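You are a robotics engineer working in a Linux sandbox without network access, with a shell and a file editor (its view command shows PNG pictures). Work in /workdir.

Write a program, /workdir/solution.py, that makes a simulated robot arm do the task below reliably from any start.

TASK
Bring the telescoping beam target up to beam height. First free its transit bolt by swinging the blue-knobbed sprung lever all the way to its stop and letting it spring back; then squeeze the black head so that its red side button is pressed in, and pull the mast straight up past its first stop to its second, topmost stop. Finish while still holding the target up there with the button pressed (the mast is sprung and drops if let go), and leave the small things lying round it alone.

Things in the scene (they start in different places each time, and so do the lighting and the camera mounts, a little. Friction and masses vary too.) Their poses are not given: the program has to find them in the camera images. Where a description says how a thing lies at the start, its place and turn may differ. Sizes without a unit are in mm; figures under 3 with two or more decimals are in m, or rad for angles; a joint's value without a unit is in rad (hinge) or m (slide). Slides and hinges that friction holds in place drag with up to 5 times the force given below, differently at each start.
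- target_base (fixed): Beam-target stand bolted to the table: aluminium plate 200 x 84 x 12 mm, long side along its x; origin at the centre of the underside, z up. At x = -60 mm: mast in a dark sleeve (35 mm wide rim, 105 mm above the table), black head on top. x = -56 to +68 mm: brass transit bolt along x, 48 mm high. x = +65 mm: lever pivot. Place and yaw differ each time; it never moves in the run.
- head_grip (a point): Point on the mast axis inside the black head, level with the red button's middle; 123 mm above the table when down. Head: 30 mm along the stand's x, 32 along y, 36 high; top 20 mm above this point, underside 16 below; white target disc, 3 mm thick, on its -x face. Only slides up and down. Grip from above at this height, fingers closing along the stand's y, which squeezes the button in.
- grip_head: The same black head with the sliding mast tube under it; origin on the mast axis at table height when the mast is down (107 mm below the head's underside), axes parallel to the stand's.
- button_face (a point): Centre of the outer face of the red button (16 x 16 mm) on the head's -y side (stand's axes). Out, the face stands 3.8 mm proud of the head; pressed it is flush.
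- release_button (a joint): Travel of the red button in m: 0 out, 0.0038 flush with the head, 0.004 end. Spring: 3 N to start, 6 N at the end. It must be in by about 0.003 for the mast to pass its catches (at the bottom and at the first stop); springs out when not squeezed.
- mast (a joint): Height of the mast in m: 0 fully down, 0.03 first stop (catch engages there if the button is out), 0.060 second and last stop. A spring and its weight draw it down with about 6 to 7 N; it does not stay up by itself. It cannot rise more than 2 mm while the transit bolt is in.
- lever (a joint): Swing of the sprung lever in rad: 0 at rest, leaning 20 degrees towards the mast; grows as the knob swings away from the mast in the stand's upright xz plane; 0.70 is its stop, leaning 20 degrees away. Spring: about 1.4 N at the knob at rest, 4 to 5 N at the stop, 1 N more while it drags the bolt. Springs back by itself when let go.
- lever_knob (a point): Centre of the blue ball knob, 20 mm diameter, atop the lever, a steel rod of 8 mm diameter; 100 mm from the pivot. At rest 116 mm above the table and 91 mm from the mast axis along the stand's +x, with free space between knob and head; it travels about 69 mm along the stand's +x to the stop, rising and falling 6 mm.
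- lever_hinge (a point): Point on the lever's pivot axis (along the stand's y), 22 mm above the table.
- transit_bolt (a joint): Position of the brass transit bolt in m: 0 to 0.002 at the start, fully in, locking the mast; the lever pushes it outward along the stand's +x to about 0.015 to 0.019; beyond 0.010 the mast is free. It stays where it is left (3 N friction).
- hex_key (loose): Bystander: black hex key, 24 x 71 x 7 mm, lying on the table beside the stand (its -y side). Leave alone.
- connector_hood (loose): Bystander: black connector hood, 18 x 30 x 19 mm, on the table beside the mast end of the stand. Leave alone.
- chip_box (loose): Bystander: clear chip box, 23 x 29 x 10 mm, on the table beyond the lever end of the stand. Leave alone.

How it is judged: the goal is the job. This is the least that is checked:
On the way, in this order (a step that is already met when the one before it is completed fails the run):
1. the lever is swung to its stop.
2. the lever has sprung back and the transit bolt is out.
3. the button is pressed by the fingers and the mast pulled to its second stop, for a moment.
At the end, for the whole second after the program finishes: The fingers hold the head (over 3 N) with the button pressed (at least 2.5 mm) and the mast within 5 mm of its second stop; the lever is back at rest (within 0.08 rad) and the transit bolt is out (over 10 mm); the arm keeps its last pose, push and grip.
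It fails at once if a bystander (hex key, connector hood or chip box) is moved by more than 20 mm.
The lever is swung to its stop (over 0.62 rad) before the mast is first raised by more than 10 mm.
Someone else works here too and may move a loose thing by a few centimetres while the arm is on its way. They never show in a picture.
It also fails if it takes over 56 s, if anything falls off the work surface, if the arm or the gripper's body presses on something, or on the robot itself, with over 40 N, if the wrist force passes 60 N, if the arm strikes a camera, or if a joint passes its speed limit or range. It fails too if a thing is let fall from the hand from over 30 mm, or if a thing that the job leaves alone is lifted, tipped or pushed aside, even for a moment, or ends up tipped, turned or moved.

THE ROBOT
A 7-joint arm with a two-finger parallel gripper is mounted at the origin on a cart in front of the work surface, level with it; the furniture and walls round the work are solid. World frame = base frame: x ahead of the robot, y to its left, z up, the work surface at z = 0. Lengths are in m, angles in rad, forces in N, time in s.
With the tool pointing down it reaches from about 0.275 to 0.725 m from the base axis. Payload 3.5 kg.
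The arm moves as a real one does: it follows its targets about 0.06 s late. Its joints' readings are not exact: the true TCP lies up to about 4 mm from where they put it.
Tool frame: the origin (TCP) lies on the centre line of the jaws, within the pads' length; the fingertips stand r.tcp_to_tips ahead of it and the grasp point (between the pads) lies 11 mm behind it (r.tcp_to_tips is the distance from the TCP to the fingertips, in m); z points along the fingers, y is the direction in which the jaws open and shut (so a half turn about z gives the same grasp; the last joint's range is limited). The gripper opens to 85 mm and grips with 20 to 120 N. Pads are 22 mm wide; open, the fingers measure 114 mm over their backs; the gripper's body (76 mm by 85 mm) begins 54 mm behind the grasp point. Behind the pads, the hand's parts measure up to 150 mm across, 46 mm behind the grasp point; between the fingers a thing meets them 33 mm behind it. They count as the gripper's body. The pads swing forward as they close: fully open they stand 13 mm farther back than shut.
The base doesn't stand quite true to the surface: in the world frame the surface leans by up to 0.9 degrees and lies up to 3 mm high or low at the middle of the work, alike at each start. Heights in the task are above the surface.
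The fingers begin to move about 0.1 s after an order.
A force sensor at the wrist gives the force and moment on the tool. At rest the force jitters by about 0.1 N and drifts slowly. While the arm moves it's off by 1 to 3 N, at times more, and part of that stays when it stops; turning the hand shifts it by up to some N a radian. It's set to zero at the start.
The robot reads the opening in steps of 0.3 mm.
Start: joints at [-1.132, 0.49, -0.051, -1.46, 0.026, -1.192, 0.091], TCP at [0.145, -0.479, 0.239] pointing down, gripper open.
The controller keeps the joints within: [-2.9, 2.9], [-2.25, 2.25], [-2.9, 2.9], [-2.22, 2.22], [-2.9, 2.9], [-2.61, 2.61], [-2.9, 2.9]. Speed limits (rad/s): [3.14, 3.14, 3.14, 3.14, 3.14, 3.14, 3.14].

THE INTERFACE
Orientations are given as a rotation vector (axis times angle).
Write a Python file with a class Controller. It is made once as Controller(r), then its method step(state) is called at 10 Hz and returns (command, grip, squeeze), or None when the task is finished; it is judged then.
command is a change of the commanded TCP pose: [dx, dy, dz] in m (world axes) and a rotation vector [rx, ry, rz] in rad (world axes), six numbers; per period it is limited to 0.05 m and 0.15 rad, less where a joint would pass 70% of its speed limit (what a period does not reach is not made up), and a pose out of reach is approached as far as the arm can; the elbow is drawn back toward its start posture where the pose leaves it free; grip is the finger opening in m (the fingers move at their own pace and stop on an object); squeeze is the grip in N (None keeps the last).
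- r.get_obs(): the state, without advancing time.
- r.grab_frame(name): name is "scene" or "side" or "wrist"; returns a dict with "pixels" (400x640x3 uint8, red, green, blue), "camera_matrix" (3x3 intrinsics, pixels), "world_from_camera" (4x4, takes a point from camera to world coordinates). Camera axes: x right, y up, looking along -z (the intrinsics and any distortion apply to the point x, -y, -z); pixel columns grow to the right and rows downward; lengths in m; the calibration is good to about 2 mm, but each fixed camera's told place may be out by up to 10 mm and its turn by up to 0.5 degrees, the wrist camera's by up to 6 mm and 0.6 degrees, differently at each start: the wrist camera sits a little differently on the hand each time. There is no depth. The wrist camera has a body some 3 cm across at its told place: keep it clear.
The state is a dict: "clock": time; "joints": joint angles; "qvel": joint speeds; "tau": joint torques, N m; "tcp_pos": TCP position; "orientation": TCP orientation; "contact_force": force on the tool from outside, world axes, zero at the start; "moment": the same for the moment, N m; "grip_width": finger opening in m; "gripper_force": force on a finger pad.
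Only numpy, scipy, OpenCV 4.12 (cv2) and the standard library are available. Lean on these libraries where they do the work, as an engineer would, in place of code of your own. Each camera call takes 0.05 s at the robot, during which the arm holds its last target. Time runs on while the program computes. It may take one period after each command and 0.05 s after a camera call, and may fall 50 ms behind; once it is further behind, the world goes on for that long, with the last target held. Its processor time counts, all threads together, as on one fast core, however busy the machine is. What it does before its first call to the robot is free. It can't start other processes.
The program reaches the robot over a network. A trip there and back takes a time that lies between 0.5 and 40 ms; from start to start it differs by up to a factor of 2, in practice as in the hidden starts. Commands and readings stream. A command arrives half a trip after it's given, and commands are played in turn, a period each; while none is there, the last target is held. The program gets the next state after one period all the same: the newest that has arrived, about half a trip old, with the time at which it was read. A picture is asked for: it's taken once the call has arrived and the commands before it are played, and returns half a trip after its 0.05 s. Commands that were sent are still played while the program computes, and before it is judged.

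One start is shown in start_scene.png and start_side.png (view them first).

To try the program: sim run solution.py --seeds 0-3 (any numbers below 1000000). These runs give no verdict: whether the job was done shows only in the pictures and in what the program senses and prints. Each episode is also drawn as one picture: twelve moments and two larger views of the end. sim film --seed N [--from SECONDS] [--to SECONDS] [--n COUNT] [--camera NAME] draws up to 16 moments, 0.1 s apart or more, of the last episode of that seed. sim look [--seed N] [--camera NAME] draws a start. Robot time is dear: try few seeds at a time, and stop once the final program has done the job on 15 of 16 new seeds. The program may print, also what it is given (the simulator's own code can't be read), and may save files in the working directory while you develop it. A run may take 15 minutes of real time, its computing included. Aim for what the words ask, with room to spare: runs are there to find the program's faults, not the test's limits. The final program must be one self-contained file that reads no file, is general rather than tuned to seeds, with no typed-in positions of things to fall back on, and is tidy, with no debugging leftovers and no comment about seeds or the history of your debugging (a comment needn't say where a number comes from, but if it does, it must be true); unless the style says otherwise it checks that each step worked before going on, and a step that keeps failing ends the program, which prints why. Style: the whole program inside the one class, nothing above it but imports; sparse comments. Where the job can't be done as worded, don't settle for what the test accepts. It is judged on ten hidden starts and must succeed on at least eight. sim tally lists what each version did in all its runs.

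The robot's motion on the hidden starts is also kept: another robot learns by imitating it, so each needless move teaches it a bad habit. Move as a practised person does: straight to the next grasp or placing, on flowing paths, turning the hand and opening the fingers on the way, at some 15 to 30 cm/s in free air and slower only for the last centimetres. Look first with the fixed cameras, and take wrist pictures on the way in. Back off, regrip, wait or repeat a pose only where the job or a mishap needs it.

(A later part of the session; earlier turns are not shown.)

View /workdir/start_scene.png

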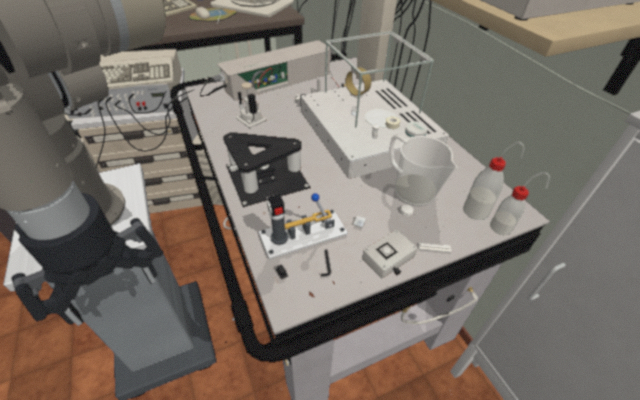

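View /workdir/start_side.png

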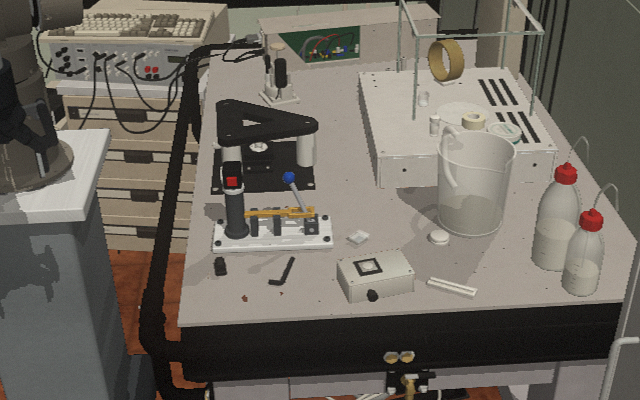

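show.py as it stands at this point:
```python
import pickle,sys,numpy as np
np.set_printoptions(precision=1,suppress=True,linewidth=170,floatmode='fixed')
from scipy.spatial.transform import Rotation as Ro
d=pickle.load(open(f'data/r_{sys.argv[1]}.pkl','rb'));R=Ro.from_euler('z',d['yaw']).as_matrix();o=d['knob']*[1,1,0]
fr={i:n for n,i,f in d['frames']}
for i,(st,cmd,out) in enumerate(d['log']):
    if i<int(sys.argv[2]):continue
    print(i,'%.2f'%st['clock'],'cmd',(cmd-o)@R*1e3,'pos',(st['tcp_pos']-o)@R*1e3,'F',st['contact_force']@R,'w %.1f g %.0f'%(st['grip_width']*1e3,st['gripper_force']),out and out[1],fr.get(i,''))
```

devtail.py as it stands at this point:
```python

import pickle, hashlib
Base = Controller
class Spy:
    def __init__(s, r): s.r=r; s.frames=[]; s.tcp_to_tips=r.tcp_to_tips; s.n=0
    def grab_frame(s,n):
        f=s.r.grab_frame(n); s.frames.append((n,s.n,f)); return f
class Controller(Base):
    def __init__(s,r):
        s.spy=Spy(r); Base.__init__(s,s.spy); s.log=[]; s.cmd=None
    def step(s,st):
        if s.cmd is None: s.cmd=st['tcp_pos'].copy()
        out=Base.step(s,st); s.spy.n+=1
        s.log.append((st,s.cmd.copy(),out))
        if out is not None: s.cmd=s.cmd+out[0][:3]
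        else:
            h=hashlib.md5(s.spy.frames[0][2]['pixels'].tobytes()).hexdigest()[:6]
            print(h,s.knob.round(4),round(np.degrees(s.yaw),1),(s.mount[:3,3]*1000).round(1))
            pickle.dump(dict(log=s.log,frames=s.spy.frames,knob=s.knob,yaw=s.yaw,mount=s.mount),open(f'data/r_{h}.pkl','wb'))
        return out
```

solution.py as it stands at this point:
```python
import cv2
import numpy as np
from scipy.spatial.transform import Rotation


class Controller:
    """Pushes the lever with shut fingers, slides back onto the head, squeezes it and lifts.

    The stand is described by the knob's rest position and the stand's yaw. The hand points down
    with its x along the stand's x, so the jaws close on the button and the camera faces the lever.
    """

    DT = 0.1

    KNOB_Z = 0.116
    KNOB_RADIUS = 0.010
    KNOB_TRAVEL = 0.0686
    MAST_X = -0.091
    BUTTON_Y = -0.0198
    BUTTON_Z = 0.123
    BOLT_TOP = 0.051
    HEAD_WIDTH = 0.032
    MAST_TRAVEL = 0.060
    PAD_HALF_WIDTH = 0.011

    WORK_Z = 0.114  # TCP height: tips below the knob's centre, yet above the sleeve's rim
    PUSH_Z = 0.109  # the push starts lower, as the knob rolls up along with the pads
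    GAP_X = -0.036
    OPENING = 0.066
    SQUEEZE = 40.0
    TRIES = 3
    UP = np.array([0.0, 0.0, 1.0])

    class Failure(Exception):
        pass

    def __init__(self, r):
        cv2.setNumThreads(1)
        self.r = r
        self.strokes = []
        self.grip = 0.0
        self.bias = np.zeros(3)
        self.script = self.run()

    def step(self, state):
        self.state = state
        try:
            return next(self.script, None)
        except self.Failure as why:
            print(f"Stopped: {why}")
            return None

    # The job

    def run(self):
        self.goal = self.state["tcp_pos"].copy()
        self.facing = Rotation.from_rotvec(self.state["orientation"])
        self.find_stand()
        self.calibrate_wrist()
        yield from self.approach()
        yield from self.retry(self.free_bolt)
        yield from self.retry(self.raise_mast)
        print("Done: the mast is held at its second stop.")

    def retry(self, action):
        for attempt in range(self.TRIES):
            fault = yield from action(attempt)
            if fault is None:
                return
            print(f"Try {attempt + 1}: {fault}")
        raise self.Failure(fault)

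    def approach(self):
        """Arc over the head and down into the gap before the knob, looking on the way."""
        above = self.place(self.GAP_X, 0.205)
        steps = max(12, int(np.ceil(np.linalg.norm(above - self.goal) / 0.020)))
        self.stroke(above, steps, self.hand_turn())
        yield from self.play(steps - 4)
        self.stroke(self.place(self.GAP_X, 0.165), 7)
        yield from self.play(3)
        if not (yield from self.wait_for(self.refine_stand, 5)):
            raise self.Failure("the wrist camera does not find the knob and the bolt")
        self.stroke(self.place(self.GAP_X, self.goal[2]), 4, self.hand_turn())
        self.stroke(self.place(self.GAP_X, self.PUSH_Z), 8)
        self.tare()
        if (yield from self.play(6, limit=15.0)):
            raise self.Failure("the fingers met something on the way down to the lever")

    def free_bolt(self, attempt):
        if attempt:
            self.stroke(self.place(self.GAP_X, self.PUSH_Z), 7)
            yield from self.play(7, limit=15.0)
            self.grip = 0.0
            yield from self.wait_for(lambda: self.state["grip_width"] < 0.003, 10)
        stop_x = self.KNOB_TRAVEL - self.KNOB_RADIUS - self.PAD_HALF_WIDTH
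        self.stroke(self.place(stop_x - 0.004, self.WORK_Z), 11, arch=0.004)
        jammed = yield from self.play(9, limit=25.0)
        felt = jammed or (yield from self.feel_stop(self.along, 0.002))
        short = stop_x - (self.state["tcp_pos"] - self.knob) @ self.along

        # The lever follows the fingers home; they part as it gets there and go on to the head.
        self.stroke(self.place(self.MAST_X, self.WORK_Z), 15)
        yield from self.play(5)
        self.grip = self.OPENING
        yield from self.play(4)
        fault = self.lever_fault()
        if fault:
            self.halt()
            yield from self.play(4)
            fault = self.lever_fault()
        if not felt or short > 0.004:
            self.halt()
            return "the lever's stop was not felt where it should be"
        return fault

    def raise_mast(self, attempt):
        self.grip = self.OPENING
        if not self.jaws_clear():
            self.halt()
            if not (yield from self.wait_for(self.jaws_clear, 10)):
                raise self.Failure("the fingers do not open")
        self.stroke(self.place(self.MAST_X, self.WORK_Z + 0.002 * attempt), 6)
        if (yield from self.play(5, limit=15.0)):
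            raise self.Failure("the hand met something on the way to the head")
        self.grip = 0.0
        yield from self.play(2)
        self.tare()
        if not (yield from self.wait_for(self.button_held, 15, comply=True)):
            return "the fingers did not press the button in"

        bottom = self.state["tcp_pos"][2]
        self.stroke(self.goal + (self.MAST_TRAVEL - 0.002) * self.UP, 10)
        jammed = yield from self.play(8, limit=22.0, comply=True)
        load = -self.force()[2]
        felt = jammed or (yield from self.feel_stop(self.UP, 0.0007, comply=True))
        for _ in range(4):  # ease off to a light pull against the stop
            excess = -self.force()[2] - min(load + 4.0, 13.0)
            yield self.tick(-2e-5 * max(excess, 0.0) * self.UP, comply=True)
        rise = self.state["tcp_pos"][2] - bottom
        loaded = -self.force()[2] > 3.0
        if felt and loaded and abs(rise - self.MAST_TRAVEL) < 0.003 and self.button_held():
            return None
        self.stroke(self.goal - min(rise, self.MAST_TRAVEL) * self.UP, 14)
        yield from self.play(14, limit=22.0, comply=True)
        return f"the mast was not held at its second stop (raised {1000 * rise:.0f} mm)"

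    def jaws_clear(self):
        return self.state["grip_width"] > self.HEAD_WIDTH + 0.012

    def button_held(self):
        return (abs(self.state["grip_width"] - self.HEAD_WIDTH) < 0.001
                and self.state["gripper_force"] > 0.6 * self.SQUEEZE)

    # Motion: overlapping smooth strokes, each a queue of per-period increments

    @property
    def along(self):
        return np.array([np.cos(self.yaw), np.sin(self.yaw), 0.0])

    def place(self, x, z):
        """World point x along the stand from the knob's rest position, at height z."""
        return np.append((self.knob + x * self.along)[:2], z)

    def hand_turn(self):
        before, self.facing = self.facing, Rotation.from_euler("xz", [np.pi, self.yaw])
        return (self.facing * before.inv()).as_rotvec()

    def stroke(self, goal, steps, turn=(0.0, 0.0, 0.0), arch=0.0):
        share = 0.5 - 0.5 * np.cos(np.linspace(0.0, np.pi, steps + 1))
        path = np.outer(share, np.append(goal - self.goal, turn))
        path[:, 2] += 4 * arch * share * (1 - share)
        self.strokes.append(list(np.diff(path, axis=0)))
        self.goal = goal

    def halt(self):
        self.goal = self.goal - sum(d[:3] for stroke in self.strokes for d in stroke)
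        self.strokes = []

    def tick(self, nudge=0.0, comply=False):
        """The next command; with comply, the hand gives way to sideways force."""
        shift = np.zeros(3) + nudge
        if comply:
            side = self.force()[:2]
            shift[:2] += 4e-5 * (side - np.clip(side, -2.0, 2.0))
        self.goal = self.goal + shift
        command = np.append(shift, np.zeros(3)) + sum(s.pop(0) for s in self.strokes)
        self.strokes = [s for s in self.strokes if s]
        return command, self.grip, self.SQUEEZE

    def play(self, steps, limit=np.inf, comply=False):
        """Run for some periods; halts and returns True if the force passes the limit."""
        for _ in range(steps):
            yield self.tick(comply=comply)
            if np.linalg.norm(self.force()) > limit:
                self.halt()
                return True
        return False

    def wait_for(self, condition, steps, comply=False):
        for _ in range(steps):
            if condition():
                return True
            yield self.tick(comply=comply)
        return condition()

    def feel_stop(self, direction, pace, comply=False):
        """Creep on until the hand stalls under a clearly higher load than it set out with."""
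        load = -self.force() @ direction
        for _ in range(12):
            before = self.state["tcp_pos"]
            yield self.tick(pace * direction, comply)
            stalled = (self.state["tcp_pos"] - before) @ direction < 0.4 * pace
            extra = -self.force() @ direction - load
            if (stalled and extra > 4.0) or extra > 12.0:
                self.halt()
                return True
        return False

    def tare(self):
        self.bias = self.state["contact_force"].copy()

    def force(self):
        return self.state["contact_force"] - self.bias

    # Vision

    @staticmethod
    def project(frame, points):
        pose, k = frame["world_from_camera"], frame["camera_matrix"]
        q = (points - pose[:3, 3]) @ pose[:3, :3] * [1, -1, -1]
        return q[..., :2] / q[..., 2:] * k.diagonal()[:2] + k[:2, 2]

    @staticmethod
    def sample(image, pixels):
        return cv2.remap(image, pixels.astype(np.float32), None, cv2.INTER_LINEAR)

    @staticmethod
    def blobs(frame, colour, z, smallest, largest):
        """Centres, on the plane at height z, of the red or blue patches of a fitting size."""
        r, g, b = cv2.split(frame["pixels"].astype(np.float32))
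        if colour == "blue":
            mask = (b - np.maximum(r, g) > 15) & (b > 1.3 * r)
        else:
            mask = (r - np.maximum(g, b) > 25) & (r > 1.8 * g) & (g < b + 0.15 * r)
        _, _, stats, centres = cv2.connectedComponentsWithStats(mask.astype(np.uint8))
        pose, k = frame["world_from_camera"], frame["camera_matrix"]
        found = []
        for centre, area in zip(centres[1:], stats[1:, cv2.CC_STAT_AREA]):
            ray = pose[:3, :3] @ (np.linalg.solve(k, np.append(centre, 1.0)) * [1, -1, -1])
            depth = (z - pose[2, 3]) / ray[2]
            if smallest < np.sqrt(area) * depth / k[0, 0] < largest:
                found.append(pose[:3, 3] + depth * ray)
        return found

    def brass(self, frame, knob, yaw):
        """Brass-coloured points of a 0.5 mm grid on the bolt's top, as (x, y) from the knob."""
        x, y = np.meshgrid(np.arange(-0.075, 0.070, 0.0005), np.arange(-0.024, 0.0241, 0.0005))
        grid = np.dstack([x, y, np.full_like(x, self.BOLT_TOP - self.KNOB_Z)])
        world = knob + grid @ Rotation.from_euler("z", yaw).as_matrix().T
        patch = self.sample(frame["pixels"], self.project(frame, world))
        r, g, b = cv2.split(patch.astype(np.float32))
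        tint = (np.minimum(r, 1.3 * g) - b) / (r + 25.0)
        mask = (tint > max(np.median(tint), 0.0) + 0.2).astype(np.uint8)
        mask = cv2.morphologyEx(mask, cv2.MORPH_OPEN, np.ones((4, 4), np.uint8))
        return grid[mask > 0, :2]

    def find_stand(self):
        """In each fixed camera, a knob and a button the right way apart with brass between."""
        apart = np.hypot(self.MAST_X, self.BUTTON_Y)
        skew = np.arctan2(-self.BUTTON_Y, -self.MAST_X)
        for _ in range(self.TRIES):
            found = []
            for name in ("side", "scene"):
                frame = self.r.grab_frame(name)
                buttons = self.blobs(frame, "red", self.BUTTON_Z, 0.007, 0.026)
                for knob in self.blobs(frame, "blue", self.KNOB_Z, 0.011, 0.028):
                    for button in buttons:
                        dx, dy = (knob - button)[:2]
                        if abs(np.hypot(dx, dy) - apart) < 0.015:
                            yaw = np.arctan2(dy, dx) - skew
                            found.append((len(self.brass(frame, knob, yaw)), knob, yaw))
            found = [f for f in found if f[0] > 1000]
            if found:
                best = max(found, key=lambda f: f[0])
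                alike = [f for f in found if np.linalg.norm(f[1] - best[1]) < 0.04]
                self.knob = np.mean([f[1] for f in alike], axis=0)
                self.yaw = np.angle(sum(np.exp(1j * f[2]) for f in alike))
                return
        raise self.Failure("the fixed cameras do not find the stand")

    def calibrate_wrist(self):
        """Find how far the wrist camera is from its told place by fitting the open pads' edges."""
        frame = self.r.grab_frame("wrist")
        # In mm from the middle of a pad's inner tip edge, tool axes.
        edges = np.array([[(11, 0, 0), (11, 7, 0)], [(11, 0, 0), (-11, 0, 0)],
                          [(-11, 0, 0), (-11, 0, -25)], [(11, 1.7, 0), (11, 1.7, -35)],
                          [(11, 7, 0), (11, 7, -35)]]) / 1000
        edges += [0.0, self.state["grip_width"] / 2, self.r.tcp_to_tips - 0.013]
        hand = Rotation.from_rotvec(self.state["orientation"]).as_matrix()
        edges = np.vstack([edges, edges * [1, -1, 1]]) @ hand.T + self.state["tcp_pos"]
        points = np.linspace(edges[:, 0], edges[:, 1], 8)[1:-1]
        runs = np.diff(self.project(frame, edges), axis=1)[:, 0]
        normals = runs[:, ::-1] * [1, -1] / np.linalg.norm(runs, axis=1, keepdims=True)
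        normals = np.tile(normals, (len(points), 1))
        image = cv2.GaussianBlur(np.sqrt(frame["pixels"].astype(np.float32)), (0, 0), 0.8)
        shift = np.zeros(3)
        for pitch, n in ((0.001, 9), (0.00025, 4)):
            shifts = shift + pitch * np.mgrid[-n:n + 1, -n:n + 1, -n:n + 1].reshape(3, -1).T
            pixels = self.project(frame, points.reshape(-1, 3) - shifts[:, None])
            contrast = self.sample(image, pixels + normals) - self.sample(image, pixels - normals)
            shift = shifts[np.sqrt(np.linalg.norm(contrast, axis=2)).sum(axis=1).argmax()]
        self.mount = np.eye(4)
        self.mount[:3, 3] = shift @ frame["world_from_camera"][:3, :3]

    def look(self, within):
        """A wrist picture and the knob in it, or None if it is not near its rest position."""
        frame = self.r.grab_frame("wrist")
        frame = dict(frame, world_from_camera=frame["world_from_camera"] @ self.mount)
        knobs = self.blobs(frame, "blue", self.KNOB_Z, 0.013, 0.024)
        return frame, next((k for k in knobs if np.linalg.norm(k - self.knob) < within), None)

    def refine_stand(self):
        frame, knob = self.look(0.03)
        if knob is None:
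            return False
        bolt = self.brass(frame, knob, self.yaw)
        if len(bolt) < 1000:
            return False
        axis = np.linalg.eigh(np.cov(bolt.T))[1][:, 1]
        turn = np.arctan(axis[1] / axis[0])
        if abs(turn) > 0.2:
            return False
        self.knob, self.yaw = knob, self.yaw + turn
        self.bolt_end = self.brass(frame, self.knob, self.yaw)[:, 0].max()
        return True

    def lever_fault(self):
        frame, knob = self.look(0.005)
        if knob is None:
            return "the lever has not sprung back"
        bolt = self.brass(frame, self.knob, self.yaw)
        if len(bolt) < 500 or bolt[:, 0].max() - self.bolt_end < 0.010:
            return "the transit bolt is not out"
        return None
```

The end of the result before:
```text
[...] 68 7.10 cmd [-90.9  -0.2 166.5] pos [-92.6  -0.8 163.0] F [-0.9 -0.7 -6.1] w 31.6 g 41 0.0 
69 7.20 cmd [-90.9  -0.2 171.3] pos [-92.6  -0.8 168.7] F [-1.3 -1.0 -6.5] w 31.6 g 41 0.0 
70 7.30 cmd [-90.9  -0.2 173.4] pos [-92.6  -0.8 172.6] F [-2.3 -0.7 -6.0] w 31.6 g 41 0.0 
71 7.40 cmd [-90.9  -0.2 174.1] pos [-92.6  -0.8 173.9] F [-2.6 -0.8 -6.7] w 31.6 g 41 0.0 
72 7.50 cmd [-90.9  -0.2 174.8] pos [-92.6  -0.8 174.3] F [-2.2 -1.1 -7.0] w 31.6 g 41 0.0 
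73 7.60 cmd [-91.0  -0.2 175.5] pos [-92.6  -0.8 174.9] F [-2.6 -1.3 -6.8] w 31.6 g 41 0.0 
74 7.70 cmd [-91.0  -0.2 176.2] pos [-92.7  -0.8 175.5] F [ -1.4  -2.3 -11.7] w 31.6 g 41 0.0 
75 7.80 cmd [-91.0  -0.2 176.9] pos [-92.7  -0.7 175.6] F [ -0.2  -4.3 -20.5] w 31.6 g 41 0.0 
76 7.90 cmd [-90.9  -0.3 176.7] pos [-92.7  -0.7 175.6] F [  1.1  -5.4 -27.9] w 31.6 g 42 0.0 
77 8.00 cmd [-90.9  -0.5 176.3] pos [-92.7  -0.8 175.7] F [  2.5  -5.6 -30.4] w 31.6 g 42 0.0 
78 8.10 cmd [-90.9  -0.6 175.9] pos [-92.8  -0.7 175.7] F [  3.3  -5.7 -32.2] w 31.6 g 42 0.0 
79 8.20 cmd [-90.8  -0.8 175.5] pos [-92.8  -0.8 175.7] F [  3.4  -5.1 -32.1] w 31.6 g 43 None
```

```bash
cd /workdir; python3 - <<'E'
s=open('solution.py').read()
def rep(a,b):
    global s
    assert s.count(a)==1,a
    s=s.replace(a,b)
rep('''        frame = self.r.grab_frame("wrist")
        frame = dict(''','''        frame = self.r.grab_frame("wrist")
        self.state = self.r.get_obs()
        frame = dict(''')
rep("self.feel_stop(self.along, 0.002))","self.feel_stop(self.along, 0.002, firm=12.0))")
rep('''        load = -self.force()[2]
        felt = jammed or (yield from self.feel_stop(self.UP, 0.0007, comply=True))
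        for _ in range(4):  # ease off to a light pull against the stop
            excess = -self.force()[2] - min(load + 4.0, 13.0)
            yield self.tick(-2e-5 * max(excess, 0.0) * self.UP, comply=True)
''','''        felt = jammed or (yield from self.feel_stop(self.UP, 0.0007, firm=4.0, comply=True))
        # The target has run ahead of the arm: take that back, leaving a light pull on the stop.
        yield self.tick(-0.0012 * self.UP, comply=True)
        for _ in range(2):
            excess = max(-self.force()[2] - 15.0, 0.0)
            yield self.tick(-4e-5 * excess * self.UP, comply=True)
''')
rep('''direction, pace, comply=False):
        """Creep on until the hand stalls under a clearly higher load than it set out with."""''','''direction, pace, firm, comply=False):
        """Creep on until the hand stalls under a raised load, or the load rises by firm N."""''')
rep("or extra > 12.0","or extra > firm")
rep("(self.MAST_TRAVEL - 0.002) * self.UP, 10)","(self.MAST_TRAVEL - 0.0015) * self.UP, 10)")
open('solution.py','w').write(s)
E
cat solution.py devtail.py > dev.py; rm data/r_*; sim run dev.py --seeds 4-7 | grep -v drawn; for f in data/r_*; do h=${f#data/r_}; echo $h; python3 show.py ${h%.pkl} 0 | tail -n 32 | awk 'NR<=14||NR>=23'; done
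```

```text
seed 4: stopped at 2.43 s: the program stopped with an error, or used up its computing time (2.43 s)
  peaks (forces smoothed over 0.04 s; joint_speed as a share of its limit): {'wrist_N': 0.88, 'joint_speed': 0.14}
  printed:
    Traceback (most recent call last):
      File "/workdir/dev.py", line 359, in step
        out=Base.step(s,st); s.spy.n+=1
      File "/workdir/dev.py", line 48, in step
        return next(self.script, None)
      File "/workdir/dev.py", line 60, in run
        yield from self.approach()
      File "/workdir/dev.py", line 81, in approach
        if not (yield from self.wait_for(self.refine_stand, 5)):
                ^^^^^^^^^^^^^^^^^^^^^^^^^^^^^^^^^^^^^^^^^^^^^^
      File "/workdir/dev.py", line 202, in wait_for
        if condition():
           ~~~~~~~~~^^
      File "/workdir/dev.py", line 325, in refine_stand
        frame, knob = self.look(0.03)
                      ~~~~~~~~~^^^^^^
      File "/workdir/dev.py", line 319, in look
        self.state = self.r.get_obs()
                     ^^^^^^^^^^^^^^
    AttributeError: 'Spy' object has no attribute 'get_obs'
seed 5: stopped at 2.13 s: the program stopped with an error, or used up its computing time (2.13 s)
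  peaks (forces smoothed over 0.04 s; joint_speed as a share of its limit): {'wrist_N': 0.95, 'joint_speed': 0.15}
  printed:
    Traceback (most recent call last):
      File "/workdir/dev.py", line 359, in step
        out=Base.step(s,st); s.spy.n+=1
      File "/workdir/dev.py", line 48, in step
        return next(self.script, None)
      File "/workdir/dev.py", line 60, in run
        yield from self.approach()
      File "/workdir/dev.py", line 81, in approach
        if not (yield from self.wait_for(self.refine_stand, 5)):
                ^^^^^^^^^^^^^^^^^^^^^^^^^^^^^^^^^^^^^^^^^^^^^^
      File "/workdir/dev.py", line 202, in wait_for
        if condition():
           ~~~~~~~~~^^
      File "/workdir/dev.py", line 325, in refine_stand
        frame, knob = self.look(0.03)
                      ~~~~~~~~~^^^^^^
      File "/workdir/dev.py", line 319, in look
        self.state = self.r.get_obs()
                     ^^^^^^^^^^^^^^
    AttributeError: 'Spy' object has no attribute 'get_obs'
seed 6: stopped at 2.04 s: the program stopped with an error, or used up its computing time (2.04 s)
  peaks (forces smoothed over 0.04 s; joint_speed as a share of its limit): {'wrist_N': 1.01, 'joint_speed': 0.15}
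  printed:
    Traceback (most recent call last):
      File "/workdir/dev.py", line 359, in step
        out=Base.step(s,st); s.spy.n+=1
      File "/workdir/dev.py", line 48, in step
        return next(self.script, None)
      File "/workdir/dev.py", line 60, in run
        yield from self.approach()
      File "/workdir/dev.py", line 81, in approach
        if not (yield from self.wait_for(self.refine_stand, 5)):
                ^^^^^^^^^^^^^^^^^^^^^^^^^^^^^^^^^^^^^^^^^^^^^^
      File "/workdir/dev.py", line 202, in wait_for
        if condition():
           ~~~~~~~~~^^
      File "/workdir/dev.py", line 325, in refine_stand
        frame, knob = self.look(0.03)
                      ~~~~~~~~~^^^^^^
      File "/workdir/dev.py", line 319, in look
        self.state = self.r.get_obs()
                     ^^^^^^^^^^^^^^
    AttributeError: 'Spy' object has no attribute 'get_obs'
seed 7: stopped at 2.75 s: the program stopped with an error, or used up its computing time (2.75 s, 0.31 s of it while the program computed)
  peaks (forces smoothed over 0.04 s; joint_speed as a share of its limit): {'wrist_N': 0.92, 'joint_speed': 0.15}
  printed:
    Traceback (most recent call last):
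      File "/workdir/dev.py", line 359, in step
        out=Base.step(s,st); s.spy.n+=1
      File "/workdir/dev.py", line 48, in step
        return next(self.script, None)
      File "/workdir/dev.py", line 60, in run
        yield from self.approach()
      File "/workdir/dev.py", line 81, in approach
        if not (yield from self.wait_for(self.refine_stand, 5)):
                ^^^^^^^^^^^^^^^^^^^^^^^^^^^^^^^^^^^^^^^^^^^^^^
      File "/workdir/dev.py", line 202, in wait_for
        if condition():
           ~~~~~~~~~^^
      File "/workdir/dev.py", line 325, in refine_stand
        frame, knob = self.look(0.03)
                      ~~~~~~~~~^^^^^^
      File "/workdir/dev.py", line 319, in look
        self.state = self.r.get_obs()
                     ^^^^^^^^^^^^^^
    AttributeError: 'Spy' object has no attribute 'get_obs'
4 run
c1.py c2.py data dev.py devtail.py off.py pics probe.py probe2.py show.py solution.py start_scene.png start_side.png touch.py v1.py v2.py
Traceback (most recent call last):
  File "/workdir/show.py", line 4, in <module>
    d=pickle.load(open(f'data/r_{sys.argv[1]}.pkl','rb'));R=Ro.from_euler('z',d['yaw']).as_matrix();o=d['knob']*[1,1,0]
                  ~~~~^^^^^^^^^^^^^^^^^^^^^^^^^^^^^^^^^^
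FileNotFoundError: [Errno 2] No such file or directory: 'data/r_c1.py.pkl'
```

```bash
cd /workdir; sed -i 's/^    def grab_frame(s,n):/    def get_obs(s): return s.r.get_obs()\n&/' devtail.py
cat solution.py devtail.py > dev.py; sim run dev.py --seeds 4-6 | grep -v drawn; for f in data/r_*; do h=${f#data/r_}; echo $h; python3 show.py ${h%.pkl} 0 | tail -n 32 | awk 'NR<=16||NR>=23'; done
```

```text
seed 4: ran (9.3 s)
  peaks (forces smoothed over 0.04 s; joint_speed as a share of its limit): {'wrist_N': 19.63, 'joint_speed': 0.16}
  printed:
    Done: the mast is held at its second stop.
    4cd2c7 [ 0.562  -0.2458  0.116 ] 7.7 [ 0.  -2.1  1.4]
seed 5: ran (9.0 s)
  peaks (forces smoothed over 0.04 s; joint_speed as a share of its limit): {'wrist_N': 21.19, 'joint_speed': 0.15}
  printed:
    Done: the mast is held at its second stop.
    625f90 [ 0.487  -0.2542  0.116 ] 3.0 [-1.  -4.7 -1.6]
seed 6: ran (8.92 s)
  peaks (forces smoothed over 0.04 s; joint_speed as a share of its limit): {'wrist_N': 19.02, 'joint_speed': 0.15}
  printed:
    Done: the mast is held at its second stop.
    76f7c1 [ 0.4889 -0.2744  0.116 ] 14.1 [-1.6  1.6 -7.1]
3 run
4cd2c7.pkl
46 4.83 cmd [ 41.6  -0.0 114.0] pos [ 45.3  -1.0 112.6] F [-0.9 -1.5  3.6] w 0.0 g 2 0.0 
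47 4.93 cmd [ 31.3  -0.0 114.0] pos [ 36.9  -0.4 112.7] F [-2.4 -1.1  2.7] w 0.0 g 2 0.0 
48 5.03 cmd [ 19.0  -0.0 114.0] pos [ 26.4   0.2 113.1] F [-1.7 -2.1  1.2] w 0.0 g 2 0.066 
49 5.13 cmd [  5.0  -0.0 114.0] pos [ 13.4   0.5 113.0] F [-0.6 -1.0 -1.7] w 0.0 g 1 0.066 
50 5.23 cmd [-10.0  -0.0 114.0] pos [ -0.5   1.9 112.8] F [ 0.4  0.4 -2.1] w 12.1 g 1 0.066 
51 5.33 cmd [-25.4  -0.0 114.0] pos [-15.0   1.1 113.5] F [ 1.3 -1.1  0.1] w 27.1 g 0 0.066 
52 5.43 cmd [-40.4  -0.0 114.0] pos [-29.9   1.0 113.9] F [ 0.5 -0.2 -0.7] w 42.1 g 0 0.066 wrist
53 5.59 cmd [-54.3  -0.0 114.0] pos [-44.2   0.6 114.3] F [3.7 0.0 0.1] w 64.9 g 0 0.066 
54 5.69 cmd [-66.7  -0.0 114.0] pos [-56.6   1.1 114.0] F [ 1.6 -0.9  0.9] w 65.9 g 0 0.066 
55 5.79 cmd [-77.0  -0.0 114.0] pos [-70.2   0.4 114.2] F [ 0.6 -0.5  1.0] w 65.9 g 0 0.066 
56 5.89 cmd [-84.7  -0.0 114.0] pos [-79.4   0.4 114.5] F [ 0.5 -0.7 -0.1] w 65.9 g 0 0.066 
57 5.99 cmd [-89.4  -0.0 114.0] pos [-86.9   0.1 114.5] F [ 0.8 -0.7  0.1] w 65.9 g 0 0.0 
58 6.09 cmd [-91.0  -0.0 114.0] pos [-91.0  -0.1 114.5] F [ 0.9 -0.2 -0.1] w 65.9 g 0 0.0 
59 6.19 cmd [-91.0  -0.0 114.0] pos [-92.1  -0.5 114.4] F [ 1.1 -0.3 -0.3] w 54.1 g 0 0.0 
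60 6.29 cmd [-91.0  -0.0 114.0] pos [-92.7  -0.7 114.7] F [ 1.2 -0.6  0.1] w 39.1 g 0 0.0 
61 6.39 cmd [-91.0  -0.0 114.0] pos [-92.6   0.1 115.1] F [-2.6 -0.7  9.2] w 31.6 g 42 0.0 
68 7.09 cmd [-91.0   0.0 160.4] pos [-93.0  -0.0 155.8] F [-0.7 -1.3 -6.9] w 31.6 g 40 0.0 
69 7.19 cmd [-91.0   0.0 166.9] pos [-93.1  -0.1 163.4] F [-1.5 -1.1 -6.7] w 31.6 g 40 0.0 
70 7.29 cmd [-91.1   0.0 171.8] pos [-93.1  -0.1 169.2] F [-1.7 -0.6 -6.3] w 31.6 g 40 0.0 
71 7.39 cmd [-91.1   0.0 173.9] pos [-93.2  -0.1 173.1] F [-3.4 -0.2 -6.4] w 31.6 g 40 0.0 
72 7.49 cmd [-91.2   0.0 174.6] pos [-93.1  -0.1 174.4] F [-3.8 -0.4 -6.8] w 31.6 g 40 0.0 
73 7.59 cmd [-91.3   0.0 175.3] pos [-93.2  -0.1 174.7] F [-3.7 -1.0 -7.0] w 31.6 g 40 0.0 
74 7.69 cmd [-91.4   0.1 176.0] pos [-93.2  -0.1 175.3] F [ -2.9  -2.4 -14.0] w 31.6 g 41 0.0 
75 7.79 cmd [-91.5   0.0 174.8] pos [-93.2  -0.1 175.4] F [ -1.6  -4.0 -17.2] w 31.6 g 41 0.0 
76 7.89 cmd [-91.5  -0.0 174.7] pos [-93.2  -0.1 175.4] F [ -1.6  -4.1 -18.5] w 31.6 g 41 0.0 
77 7.99 cmd [-91.5  -0.1 174.6] pos [-93.2  -0.0 175.4] F [ -1.2  -4.5 -19.6] w 31.6 g 41 None 
625f90.pkl
43 4.53 cmd [ 41.6   0.0 114.0] pos [ 45.7  -0.8 112.8] F [-3.3 -2.0  3.3] w -0.0 g 2 0.0 
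44 4.63 cmd [ 31.3   0.0 114.0] pos [ 37.1  -0.4 113.0] F [-2.2 -1.0  2.6] w -0.0 g 2 0.0 
45 4.73 cmd [ 19.0   0.0 114.0] pos [ 25.9  -0.2 113.6] F [-3.2 -0.7  3.2] w -0.0 g 2 0.066 
46 4.83 cmd [  5.0   0.0 114.0] pos [ 13.2   0.1 113.5] F [-3.1 -2.4 -2.3] w -0.0 g 1 0.066 
47 4.93 cmd [-10.0   0.0 114.0] pos [ -0.7   1.3 113.5] F [-2.6  0.5 -1.2] w 12.1 g 1 0.066 
48 5.03 cmd [-25.4   0.0 114.0] pos [-15.0   0.9 114.0] F [ 0.3 -0.0 -0.0] w 27.1 g 0 0.066 
49 5.13 cmd [-40.4   0.0 114.0] pos [-30.1   0.8 114.3] F [ 0.7 -0.7  0.7] w 42.1 g 0 0.066 wrist
50 5.29 cmd [-54.3   0.0 114.0] pos [-44.2   0.5 114.5] F [ 1.8 -0.8 -0.3] w 64.9 g 0 0.066 
51 5.39 cmd [-66.7   0.0 114.0] pos [-56.9   0.5 114.3] F [ 0.1 -0.2 -1.3] w 65.9 g 0 0.066 
52 5.49 cmd [-77.0   0.0 114.0] pos [-70.6   0.2 114.4] F [-1.0 -0.7 -0.2] w 65.9 g 0 0.066 
53 5.59 cmd [-84.7   0.0 114.0] pos [-80.1  -0.0 114.6] F [ 0.2 -0.5 -0.6] w 65.9 g 0 0.066 
54 5.69 cmd [-89.4   0.0 114.0] pos [-87.2  -0.2 114.6] F [-0.8 -1.0  0.0] w 65.9 g 0 0.0 
55 5.79 cmd [-91.0   0.0 114.0] pos [-91.1  -0.3 114.5] F [-0.7 -0.8  0.3] w 65.9 g 0 0.0 
56 5.89 cmd [-91.0   0.0 114.0] pos [-92.4  -0.8 114.5] F [-0.6 -1.0 -0.1] w 54.1 g 0 0.0 
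57 5.99 cmd [-91.0   0.0 114.0] pos [-92.6  -0.7 114.7] F [-0.2 -0.7  0.1] w 39.1 g 0 0.0 
58 6.09 cmd [-91.0   0.0 114.0] pos [-92.5   0.4 115.2] F [-4.1  1.4  9.6] w 31.6 g 42 0.0 
65 6.79 cmd [-91.1   0.1 160.4] pos [-93.0   0.2 155.7] F [-2.5  1.8 -7.0] w 31.6 g 40 0.0 
66 6.89 cmd [-91.1   0.2 166.9] pos [-93.1   0.2 163.4] F [-2.8  3.0 -7.2] w 31.6 g 40 0.0 
67 6.99 cmd [-91.1   0.2 171.8] pos [-93.1   0.2 169.1] F [-3.4  3.4 -7.0] w 31.6 g 40 0.0 
68 7.09 cmd [-91.1   0.3 173.9] pos [-93.1   0.2 173.1] F [-5.1  2.7 -6.3] w 31.6 g 40 0.0 
69 7.19 cmd [-91.2   0.4 174.6] pos [-93.1   0.1 174.6] F [-4.1  2.3 -6.5] w 31.6 g 40 0.0 
70 7.29 cmd [-91.3   0.4 175.3] pos [-93.1   0.2 175.0] F [-3.7  1.6 -7.0] w 31.6 g 40 0.0 
71 7.39 cmd [-91.3   0.5 176.0] pos [-93.1   0.2 175.4] F [ -3.2  -0.2 -13.0] w 31.6 g 41 0.0 
72 7.49 cmd [-91.4   0.5 174.8] pos [-93.2   0.2 175.4] F [ -2.2  -2.0 -19.6] w 31.6 g 41 0.0 
73 7.59 cmd [-91.4   0.5 174.6] pos [-93.2   0.2 175.4] F [ -2.6  -2.4 -21.3] w 31.6 g 41 0.0 
74 7.69 cmd [-91.4   0.5 174.4] pos [-93.2   0.2 175.4] F [ -3.1  -1.9 -17.7] w 31.6 g 42 None 
76f7c1.pkl
42 4.44 cmd [ 41.6   0.0 114.0] pos [ 45.7  -0.8 113.1] F [-4.3 -1.6  3.3] w 0.0 g 2 0.0 
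43 4.54 cmd [ 31.3   0.0 114.0] pos [ 38.2   0.4 113.1] F [-4.7 -1.7  3.3] w 0.0 g 2 0.0 
44 4.64 cmd [ 19.0   0.0 114.0] pos [ 26.5   0.8 113.6] F [-4.1 -0.6  3.0] w 0.0 g 2 0.066 
45 4.74 cmd [  5.0   0.0 114.0] pos [ 13.2   0.9 113.6] F [-3.3 -1.0 -2.0] w 0.0 g 1 0.066 
46 4.84 cmd [-10.0   0.0 114.0] pos [ -0.7   1.7 113.5] F [-2.0  1.0 -0.9] w 12.1 g 1 0.066 
47 4.94 cmd [-25.4  -0.0 114.0] pos [-15.4   0.7 114.1] F [-0.8  0.3  0.2] w 27.1 g 0 0.066 
48 5.04 cmd [-40.4   0.0 114.0] pos [-30.3   0.7 114.4] F [-1.0  0.1  0.3] w 42.1 g 0 0.066 wrist
49 5.21 cmd [-54.3  -0.0 114.0] pos [-44.1   0.5 114.5] F [ 0.7 -0.1 -0.3] w 65.5 g 0 0.066 
50 5.31 cmd [-66.7  -0.0 114.0] pos [-57.7   0.5 114.1] F [-1.3 -0.0 -1.0] w 65.9 g 0 0.066 
51 5.41 cmd [-77.0  -0.0 114.0] pos [-72.9   0.1 114.4] F [-1.5 -0.3 -0.3] w 65.9 g 0 0.066 
52 5.51 cmd [-84.7  -0.0 114.0] pos [-81.5  -0.2 114.7] F [-1.3 -0.4  1.2] w 65.9 g 0 0.066 
53 5.61 cmd [-89.4  -0.0 114.0] pos [-87.9  -0.2 114.6] F [-1.9 -0.0  0.5] w 65.9 g 0 0.0 
54 5.71 cmd [-91.0  -0.0 114.0] pos [-91.6  -0.1 114.4] F [-1.9  0.0  0.1] w 65.9 g 0 0.0 
55 5.81 cmd [-91.0  -0.0 114.0] pos [-92.6  -0.2 114.4] F [-1.8 -0.0  0.1] w 54.1 g 0 0.0 
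56 5.91 cmd [-91.0  -0.0 114.0] pos [-93.1  -0.2 114.7] F [-1.8 -0.2  2.2] w 39.1 g 2 0.0 
57 6.01 cmd [-91.0  -0.0 114.0] pos [-92.9  -0.2 115.4] F [-5.7 -0.3  9.3] w 31.6 g 43 0.0 
64 6.71 cmd [-91.2  -0.5 160.4] pos [-93.4  -0.3 155.8] F [-4.8 -3.2 -6.6] w 31.6 g 41 0.0 
65 6.81 cmd [-91.2  -0.5 166.9] pos [-93.4  -0.3 163.5] F [-4.5 -3.3 -5.4] w 31.6 g 41 0.0 
66 6.91 cmd [-91.2  -0.6 171.8] pos [-93.5  -0.3 169.3] F [-6.0 -3.6 -6.9] w 31.6 g 41 0.0 
67 7.01 cmd [-91.3  -0.7 173.9] pos [-93.5  -0.4 173.3] F [-6.4 -2.0 -6.2] w 31.6 g 41 0.0 
68 7.11 cmd [-91.4  -0.7 174.6] pos [-93.5  -0.4 174.8] F [-6.0 -2.2 -6.3] w 31.6 g 41 0.0 
69 7.21 cmd [-91.5  -0.8 175.3] pos [-93.6  -0.4 175.2] F [-5.9 -2.8 -7.0] w 31.6 g 41 0.0 
70 7.31 cmd [-91.5  -0.8 176.0] pos [-93.6  -0.4 175.5] F [ -5.5  -3.7 -11.2] w 31.6 g 41 0.0 
71 7.41 cmd [-91.6  -0.9 174.8] pos [-93.6  -0.3 175.6] F [ -4.4  -5.7 -16.8] w 31.6 g 41 0.0 
72 7.51 cmd [-91.6  -1.1 174.7] pos [-93.6  -0.3 175.6] F [ -4.1  -5.7 -17.5] w 31.6 g 41 0.0 
73 7.61 cmd [-91.7  -1.2 174.6] pos [-93.6  -0.3 175.6] F [ -3.8  -5.2 -15.5] w 31.6 g 41 None
```

```bash
cd /workdir; cat > off2.py <<'E'
import pickle,glob,numpy as np,cv2
from solution import Controller
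T=[]
for p in sorted(glob.glob('data/r_*')):
    d=pickle.load(open(p,'rb'));c=Controller(None);o=[]
    for n,i,f in d['frames'][3:]:
        f=dict(f,world_from_camera=f['world_from_camera']@d['mount'])
        b=c.brass(f,d['knob'],d['yaw']);k=c.blobs(f,'blue',.116,.013,.024)
        o.append((len(b),round(b[:,0].max()*1e3,1),[((x-d['knob'])*1e3).round(1)[:2] for x in k]));T.append(f['pixels'][...,::-1])
    print(p,o)
cv2.imwrite('pics/m.png',np.vstack([np.hstack(T[i:i+2]) for i in range(0,len(T)-1,2)]))
E
python3 off2.py; sim film --seed 4 --from 2.8 --to 8 --n 16 --camera side
cat solution.py > inj.py; cat >> inj.py <<'E'

Base=Controller
class Controller(Base):
    def free_bolt(s,a):
        s.KNOB_TRAVEL = 0.0686 if a else 0.015
        return (yield from Base.free_bolt(s,a))
    def raise_mast(s,a):
        s.MAST_TRAVEL = 0.06 if a else 0.04
        return (yield from Base.raise_mast(s,a))
E
sim run inj.py --seeds 8
```

View /workdir/pics/m.png

```text
data/r_4cd2c7.pkl [(4517, np.float64(40.0), [array([0., 0.])]), (3556, np.float64(55.5), [array([ 1.2, -0. ])])]
data/r_625f90.pkl [(4897, np.float64(40.0), [array([0., 0.])]), (3871, np.float64(56.0), [array([1.5, 0.4])])]
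data/r_76f7c1.pkl [(4674, np.float64(38.5), [array([0., 0.])]), (3487, np.float64(55.0), [array([ 1.1, -0. ])])]
picture: /workdir/pics/part_0_4.png
seed 8: ran (18.82 s)
  peaks (forces smoothed over 0.04 s; joint_speed as a share of its limit): {'wrist_N': 23.21, 'joint_speed': 0.16}
  printed:
    Try 1: the lever's stop was not felt where it should be
    Try 1: the mast was not held at its second stop (raised 46 mm)
    Done: the mast is held at its second stop.
seed 8 drawn, picture: /workdir/pics/film_28_8.png
1 run
```

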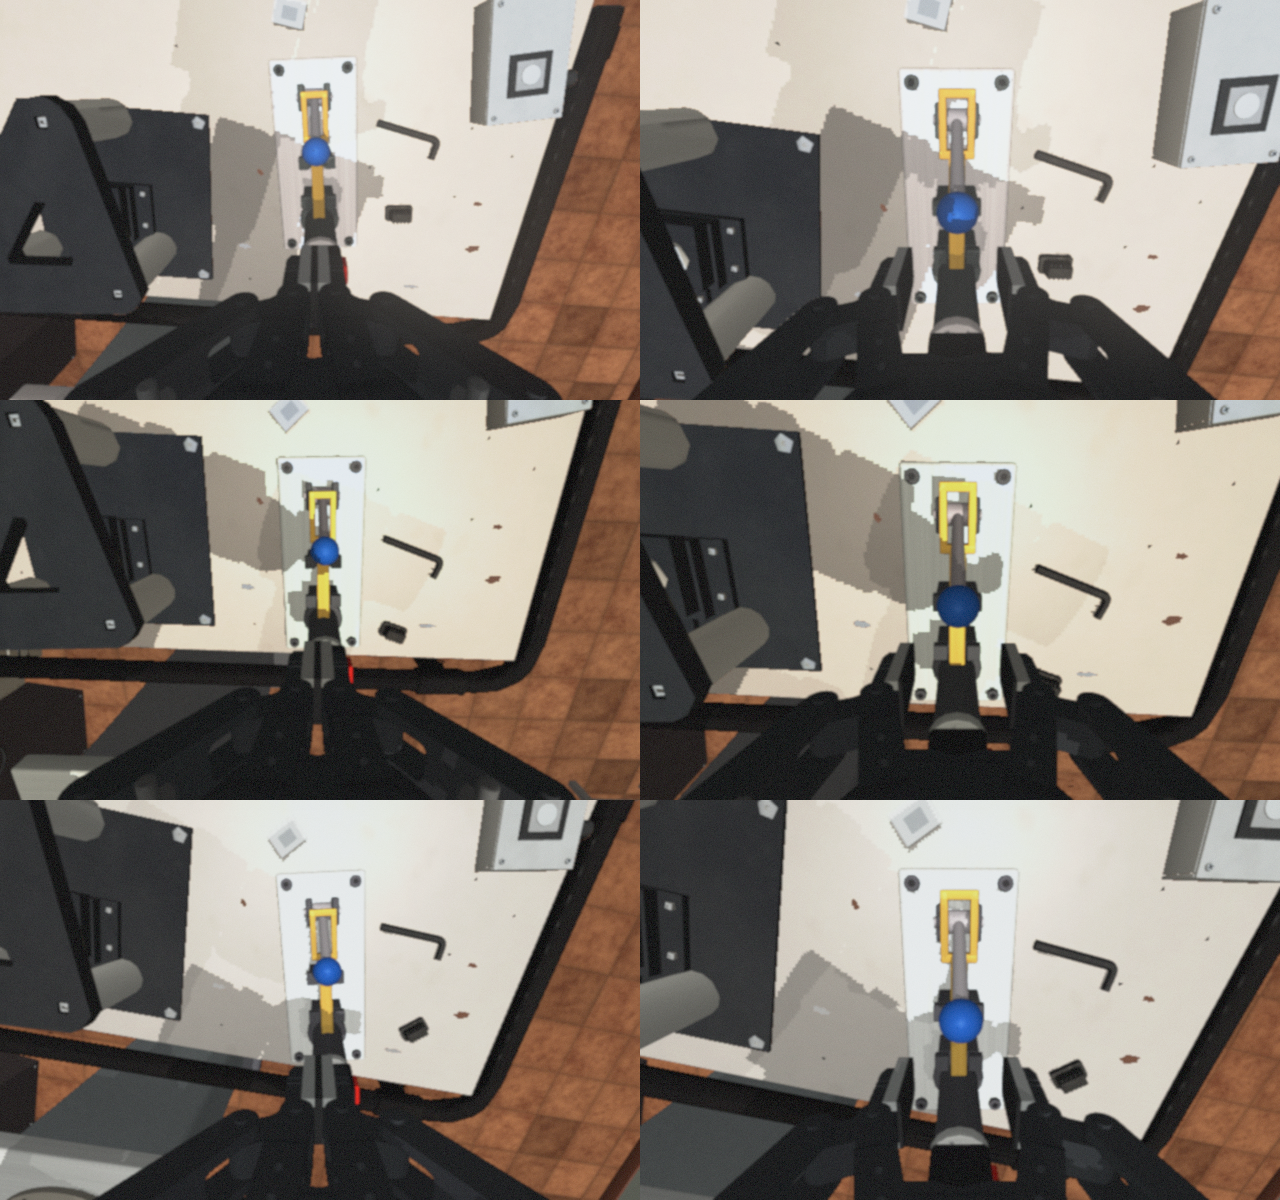

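View /workdir/pics/part_0_4.png

```bash
cd /workdir; sed -n 1,160p solution.py
```

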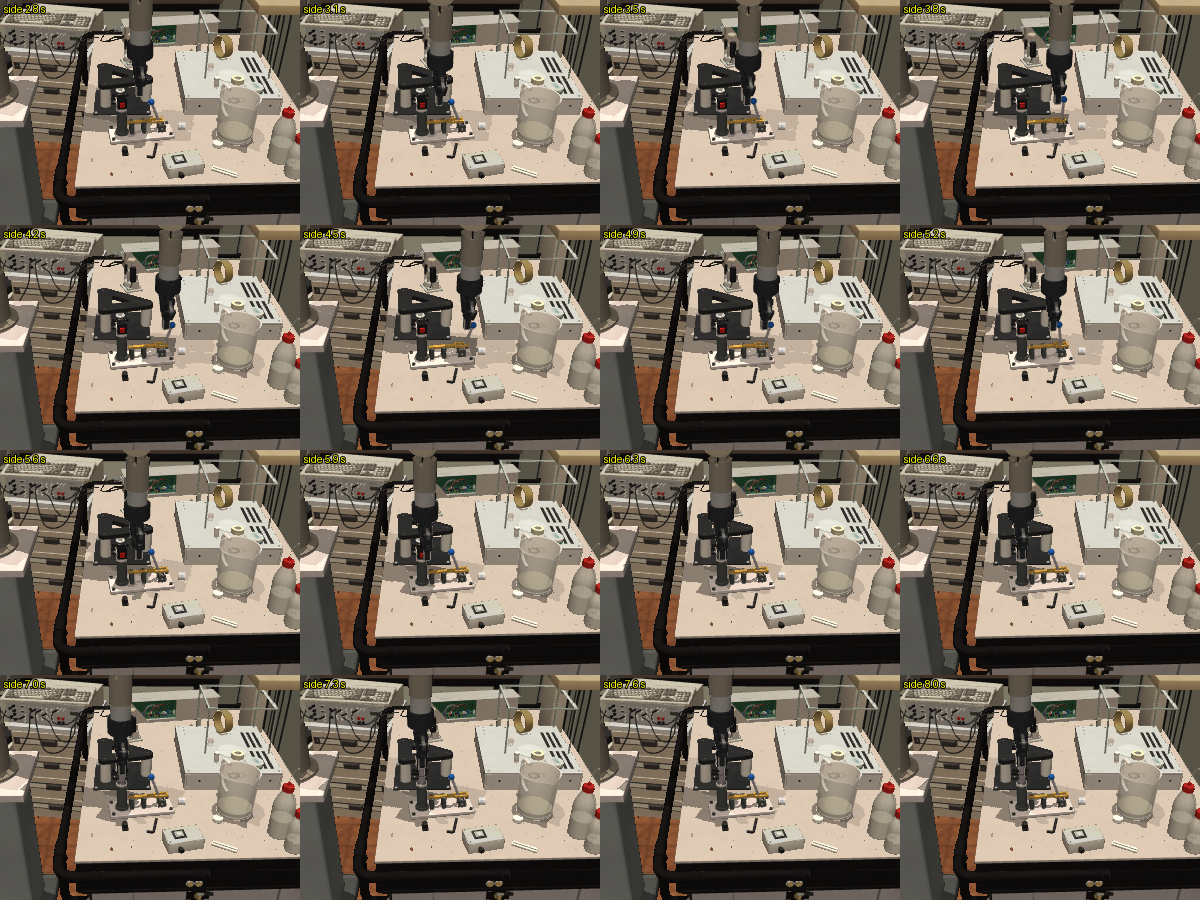

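```text
import cv2
import numpy as np
from scipy.spatial.transform import Rotation


class Controller:
    """Pushes the lever with shut fingers, slides back onto the head, squeezes it and lifts.

    The stand is described by the knob's rest position and the stand's yaw. The hand points down
    with its x along the stand's x, so the jaws close on the button and the camera faces the lever.
    """

    DT = 0.1

    KNOB_Z = 0.116
    KNOB_RADIUS = 0.010
    KNOB_TRAVEL = 0.0686
    MAST_X = -0.091
    BUTTON_Y = -0.0198
    BUTTON_Z = 0.123
    BOLT_TOP = 0.051
    HEAD_WIDTH = 0.032
    MAST_TRAVEL = 0.060
    PAD_HALF_WIDTH = 0.011

    WORK_Z = 0.114  # TCP height: tips below the knob's centre, yet above the sleeve's rim
    PUSH_Z = 0.109  # the push starts lower, as the knob rolls up along with the pads
    GAP_X = -0.036
    OPENING = 0.066
    SQUEEZE = 40.0
    TRIES = 3
    UP = np.array([0.0, 0.0, 1.0])

    class Failure(Exception):
        pass

    def __init__(self, r):
        cv2.setNumThreads(1)
        self.r = r
        self.strokes = []
        self.grip = 0.0
        self.bias = np.zeros(3)
        self.script = self.run()

    def step(self, state):
        self.state = state
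        try:
            return next(self.script, None)
        except self.Failure as why:
            print(f"Stopped: {why}")
            return None

    # The job

    def run(self):
        self.goal = self.state["tcp_pos"].copy()
        self.facing = Rotation.from_rotvec(self.state["orientation"])
        self.find_stand()
        self.calibrate_wrist()
        yield from self.approach()
        yield from self.retry(self.free_bolt)
        yield from self.retry(self.raise_mast)
        print("Done: the mast is held at its second stop.")

    def retry(self, action):
        for attempt in range(self.TRIES):
            fault = yield from action(attempt)
            if fault is None:
                return
            print(f"Try {attempt + 1}: {fault}")
        raise self.Failure(fault)

    def approach(self):
        """Arc over the head and down into the gap before the knob, looking on the way."""
        above = self.place(self.GAP_X, 0.205)
        steps = max(12, int(np.ceil(np.linalg.norm(above - self.goal) / 0.020)))
        self.stroke(above, steps, self.hand_turn())
        yield from self.play(steps - 4)
        self.stroke(self.place(self.GAP_X, 0.165), 7)
        yield from self.play(3)
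        if not (yield from self.wait_for(self.refine_stand, 5)):
            raise self.Failure("the wrist camera does not find the knob and the bolt")
        self.stroke(self.place(self.GAP_X, self.goal[2]), 4, self.hand_turn())
        self.stroke(self.place(self.GAP_X, self.PUSH_Z), 8)
        self.tare()
        if (yield from self.play(6, limit=15.0)):
            raise self.Failure("the fingers met something on the way down to the lever")

    def free_bolt(self, attempt):
        if attempt:
            self.stroke(self.place(self.GAP_X, self.PUSH_Z), 7)
            yield from self.play(7, limit=15.0)
            self.grip = 0.0
            yield from self.wait_for(lambda: self.state["grip_width"] < 0.003, 10)
        stop_x = self.KNOB_TRAVEL - self.KNOB_RADIUS - self.PAD_HALF_WIDTH
        self.stroke(self.place(stop_x - 0.004, self.WORK_Z), 11, arch=0.004)
        jammed = yield from self.play(9, limit=25.0)
        felt = jammed or (yield from self.feel_stop(self.along, 0.002, firm=12.0))
        short = stop_x - (self.state["tcp_pos"] - self.knob) @ self.along

        # The lever follows the fingers home; they part as it gets there and go on to the head.
        self.stroke(self.place(self.MAST_X, self.WORK_Z), 15)
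        yield from self.play(5)
        self.grip = self.OPENING
        yield from self.play(4)
        fault = self.lever_fault()
        if fault:
            self.halt()
            yield from self.play(4)
            fault = self.lever_fault()
        if not felt or short > 0.004:
            self.halt()
            return "the lever's stop was not felt where it should be"
        return fault

    def raise_mast(self, attempt):
        self.grip = self.OPENING
        if not self.jaws_clear():
            self.halt()
            if not (yield from self.wait_for(self.jaws_clear, 10)):
                raise self.Failure("the fingers do not open")
        self.stroke(self.place(self.MAST_X, self.WORK_Z + 0.002 * attempt), 6)
        if (yield from self.play(5, limit=15.0)):
            raise self.Failure("the hand met something on the way to the head")
        self.grip = 0.0
        yield from self.play(2)
        self.tare()
        if not (yield from self.wait_for(self.button_held, 15, comply=True)):
            return "the fingers did not press the button in"

        bottom = self.state["tcp_pos"][2]
        self.stroke(self.goal + (self.MAST_TRAVEL - 0.0015) * self.UP, 10)
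        jammed = yield from self.play(8, limit=22.0, comply=True)
        felt = jammed or (yield from self.feel_stop(self.UP, 0.0007, firm=4.0, comply=True))
        # The target has run ahead of the arm: take that back, leaving a light pull on the stop.
        yield self.tick(-0.0012 * self.UP, comply=True)
        for _ in range(2):
            excess = max(-self.force()[2] - 15.0, 0.0)
            yield self.tick(-4e-5 * excess * self.UP, comply=True)
        rise = self.state["tcp_pos"][2] - bottom
        loaded = -self.force()[2] > 3.0
        if felt and loaded and abs(rise - self.MAST_TRAVEL) < 0.003 and self.button_held():
            return None
        self.stroke(self.goal - min(rise, self.MAST_TRAVEL) * self.UP, 14)
        yield from self.play(14, limit=22.0, comply=True)
        return f"the mast was not held at its second stop (raised {1000 * rise:.0f} mm)"

    def jaws_clear(self):
        return self.state["grip_width"] > self.HEAD_WIDTH + 0.012

    def button_held(self):
        return (abs(self.state["grip_width"] - self.HEAD_WIDTH) < 0.001
                and self.state["gripper_force"] > 0.6 * self.SQUEEZE)

    # Motion: overlapping smooth strokes, each a queue of per-period increments

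    @property
    def along(self):
        return np.array([np.cos(self.yaw), np.sin(self.yaw), 0.0])
```

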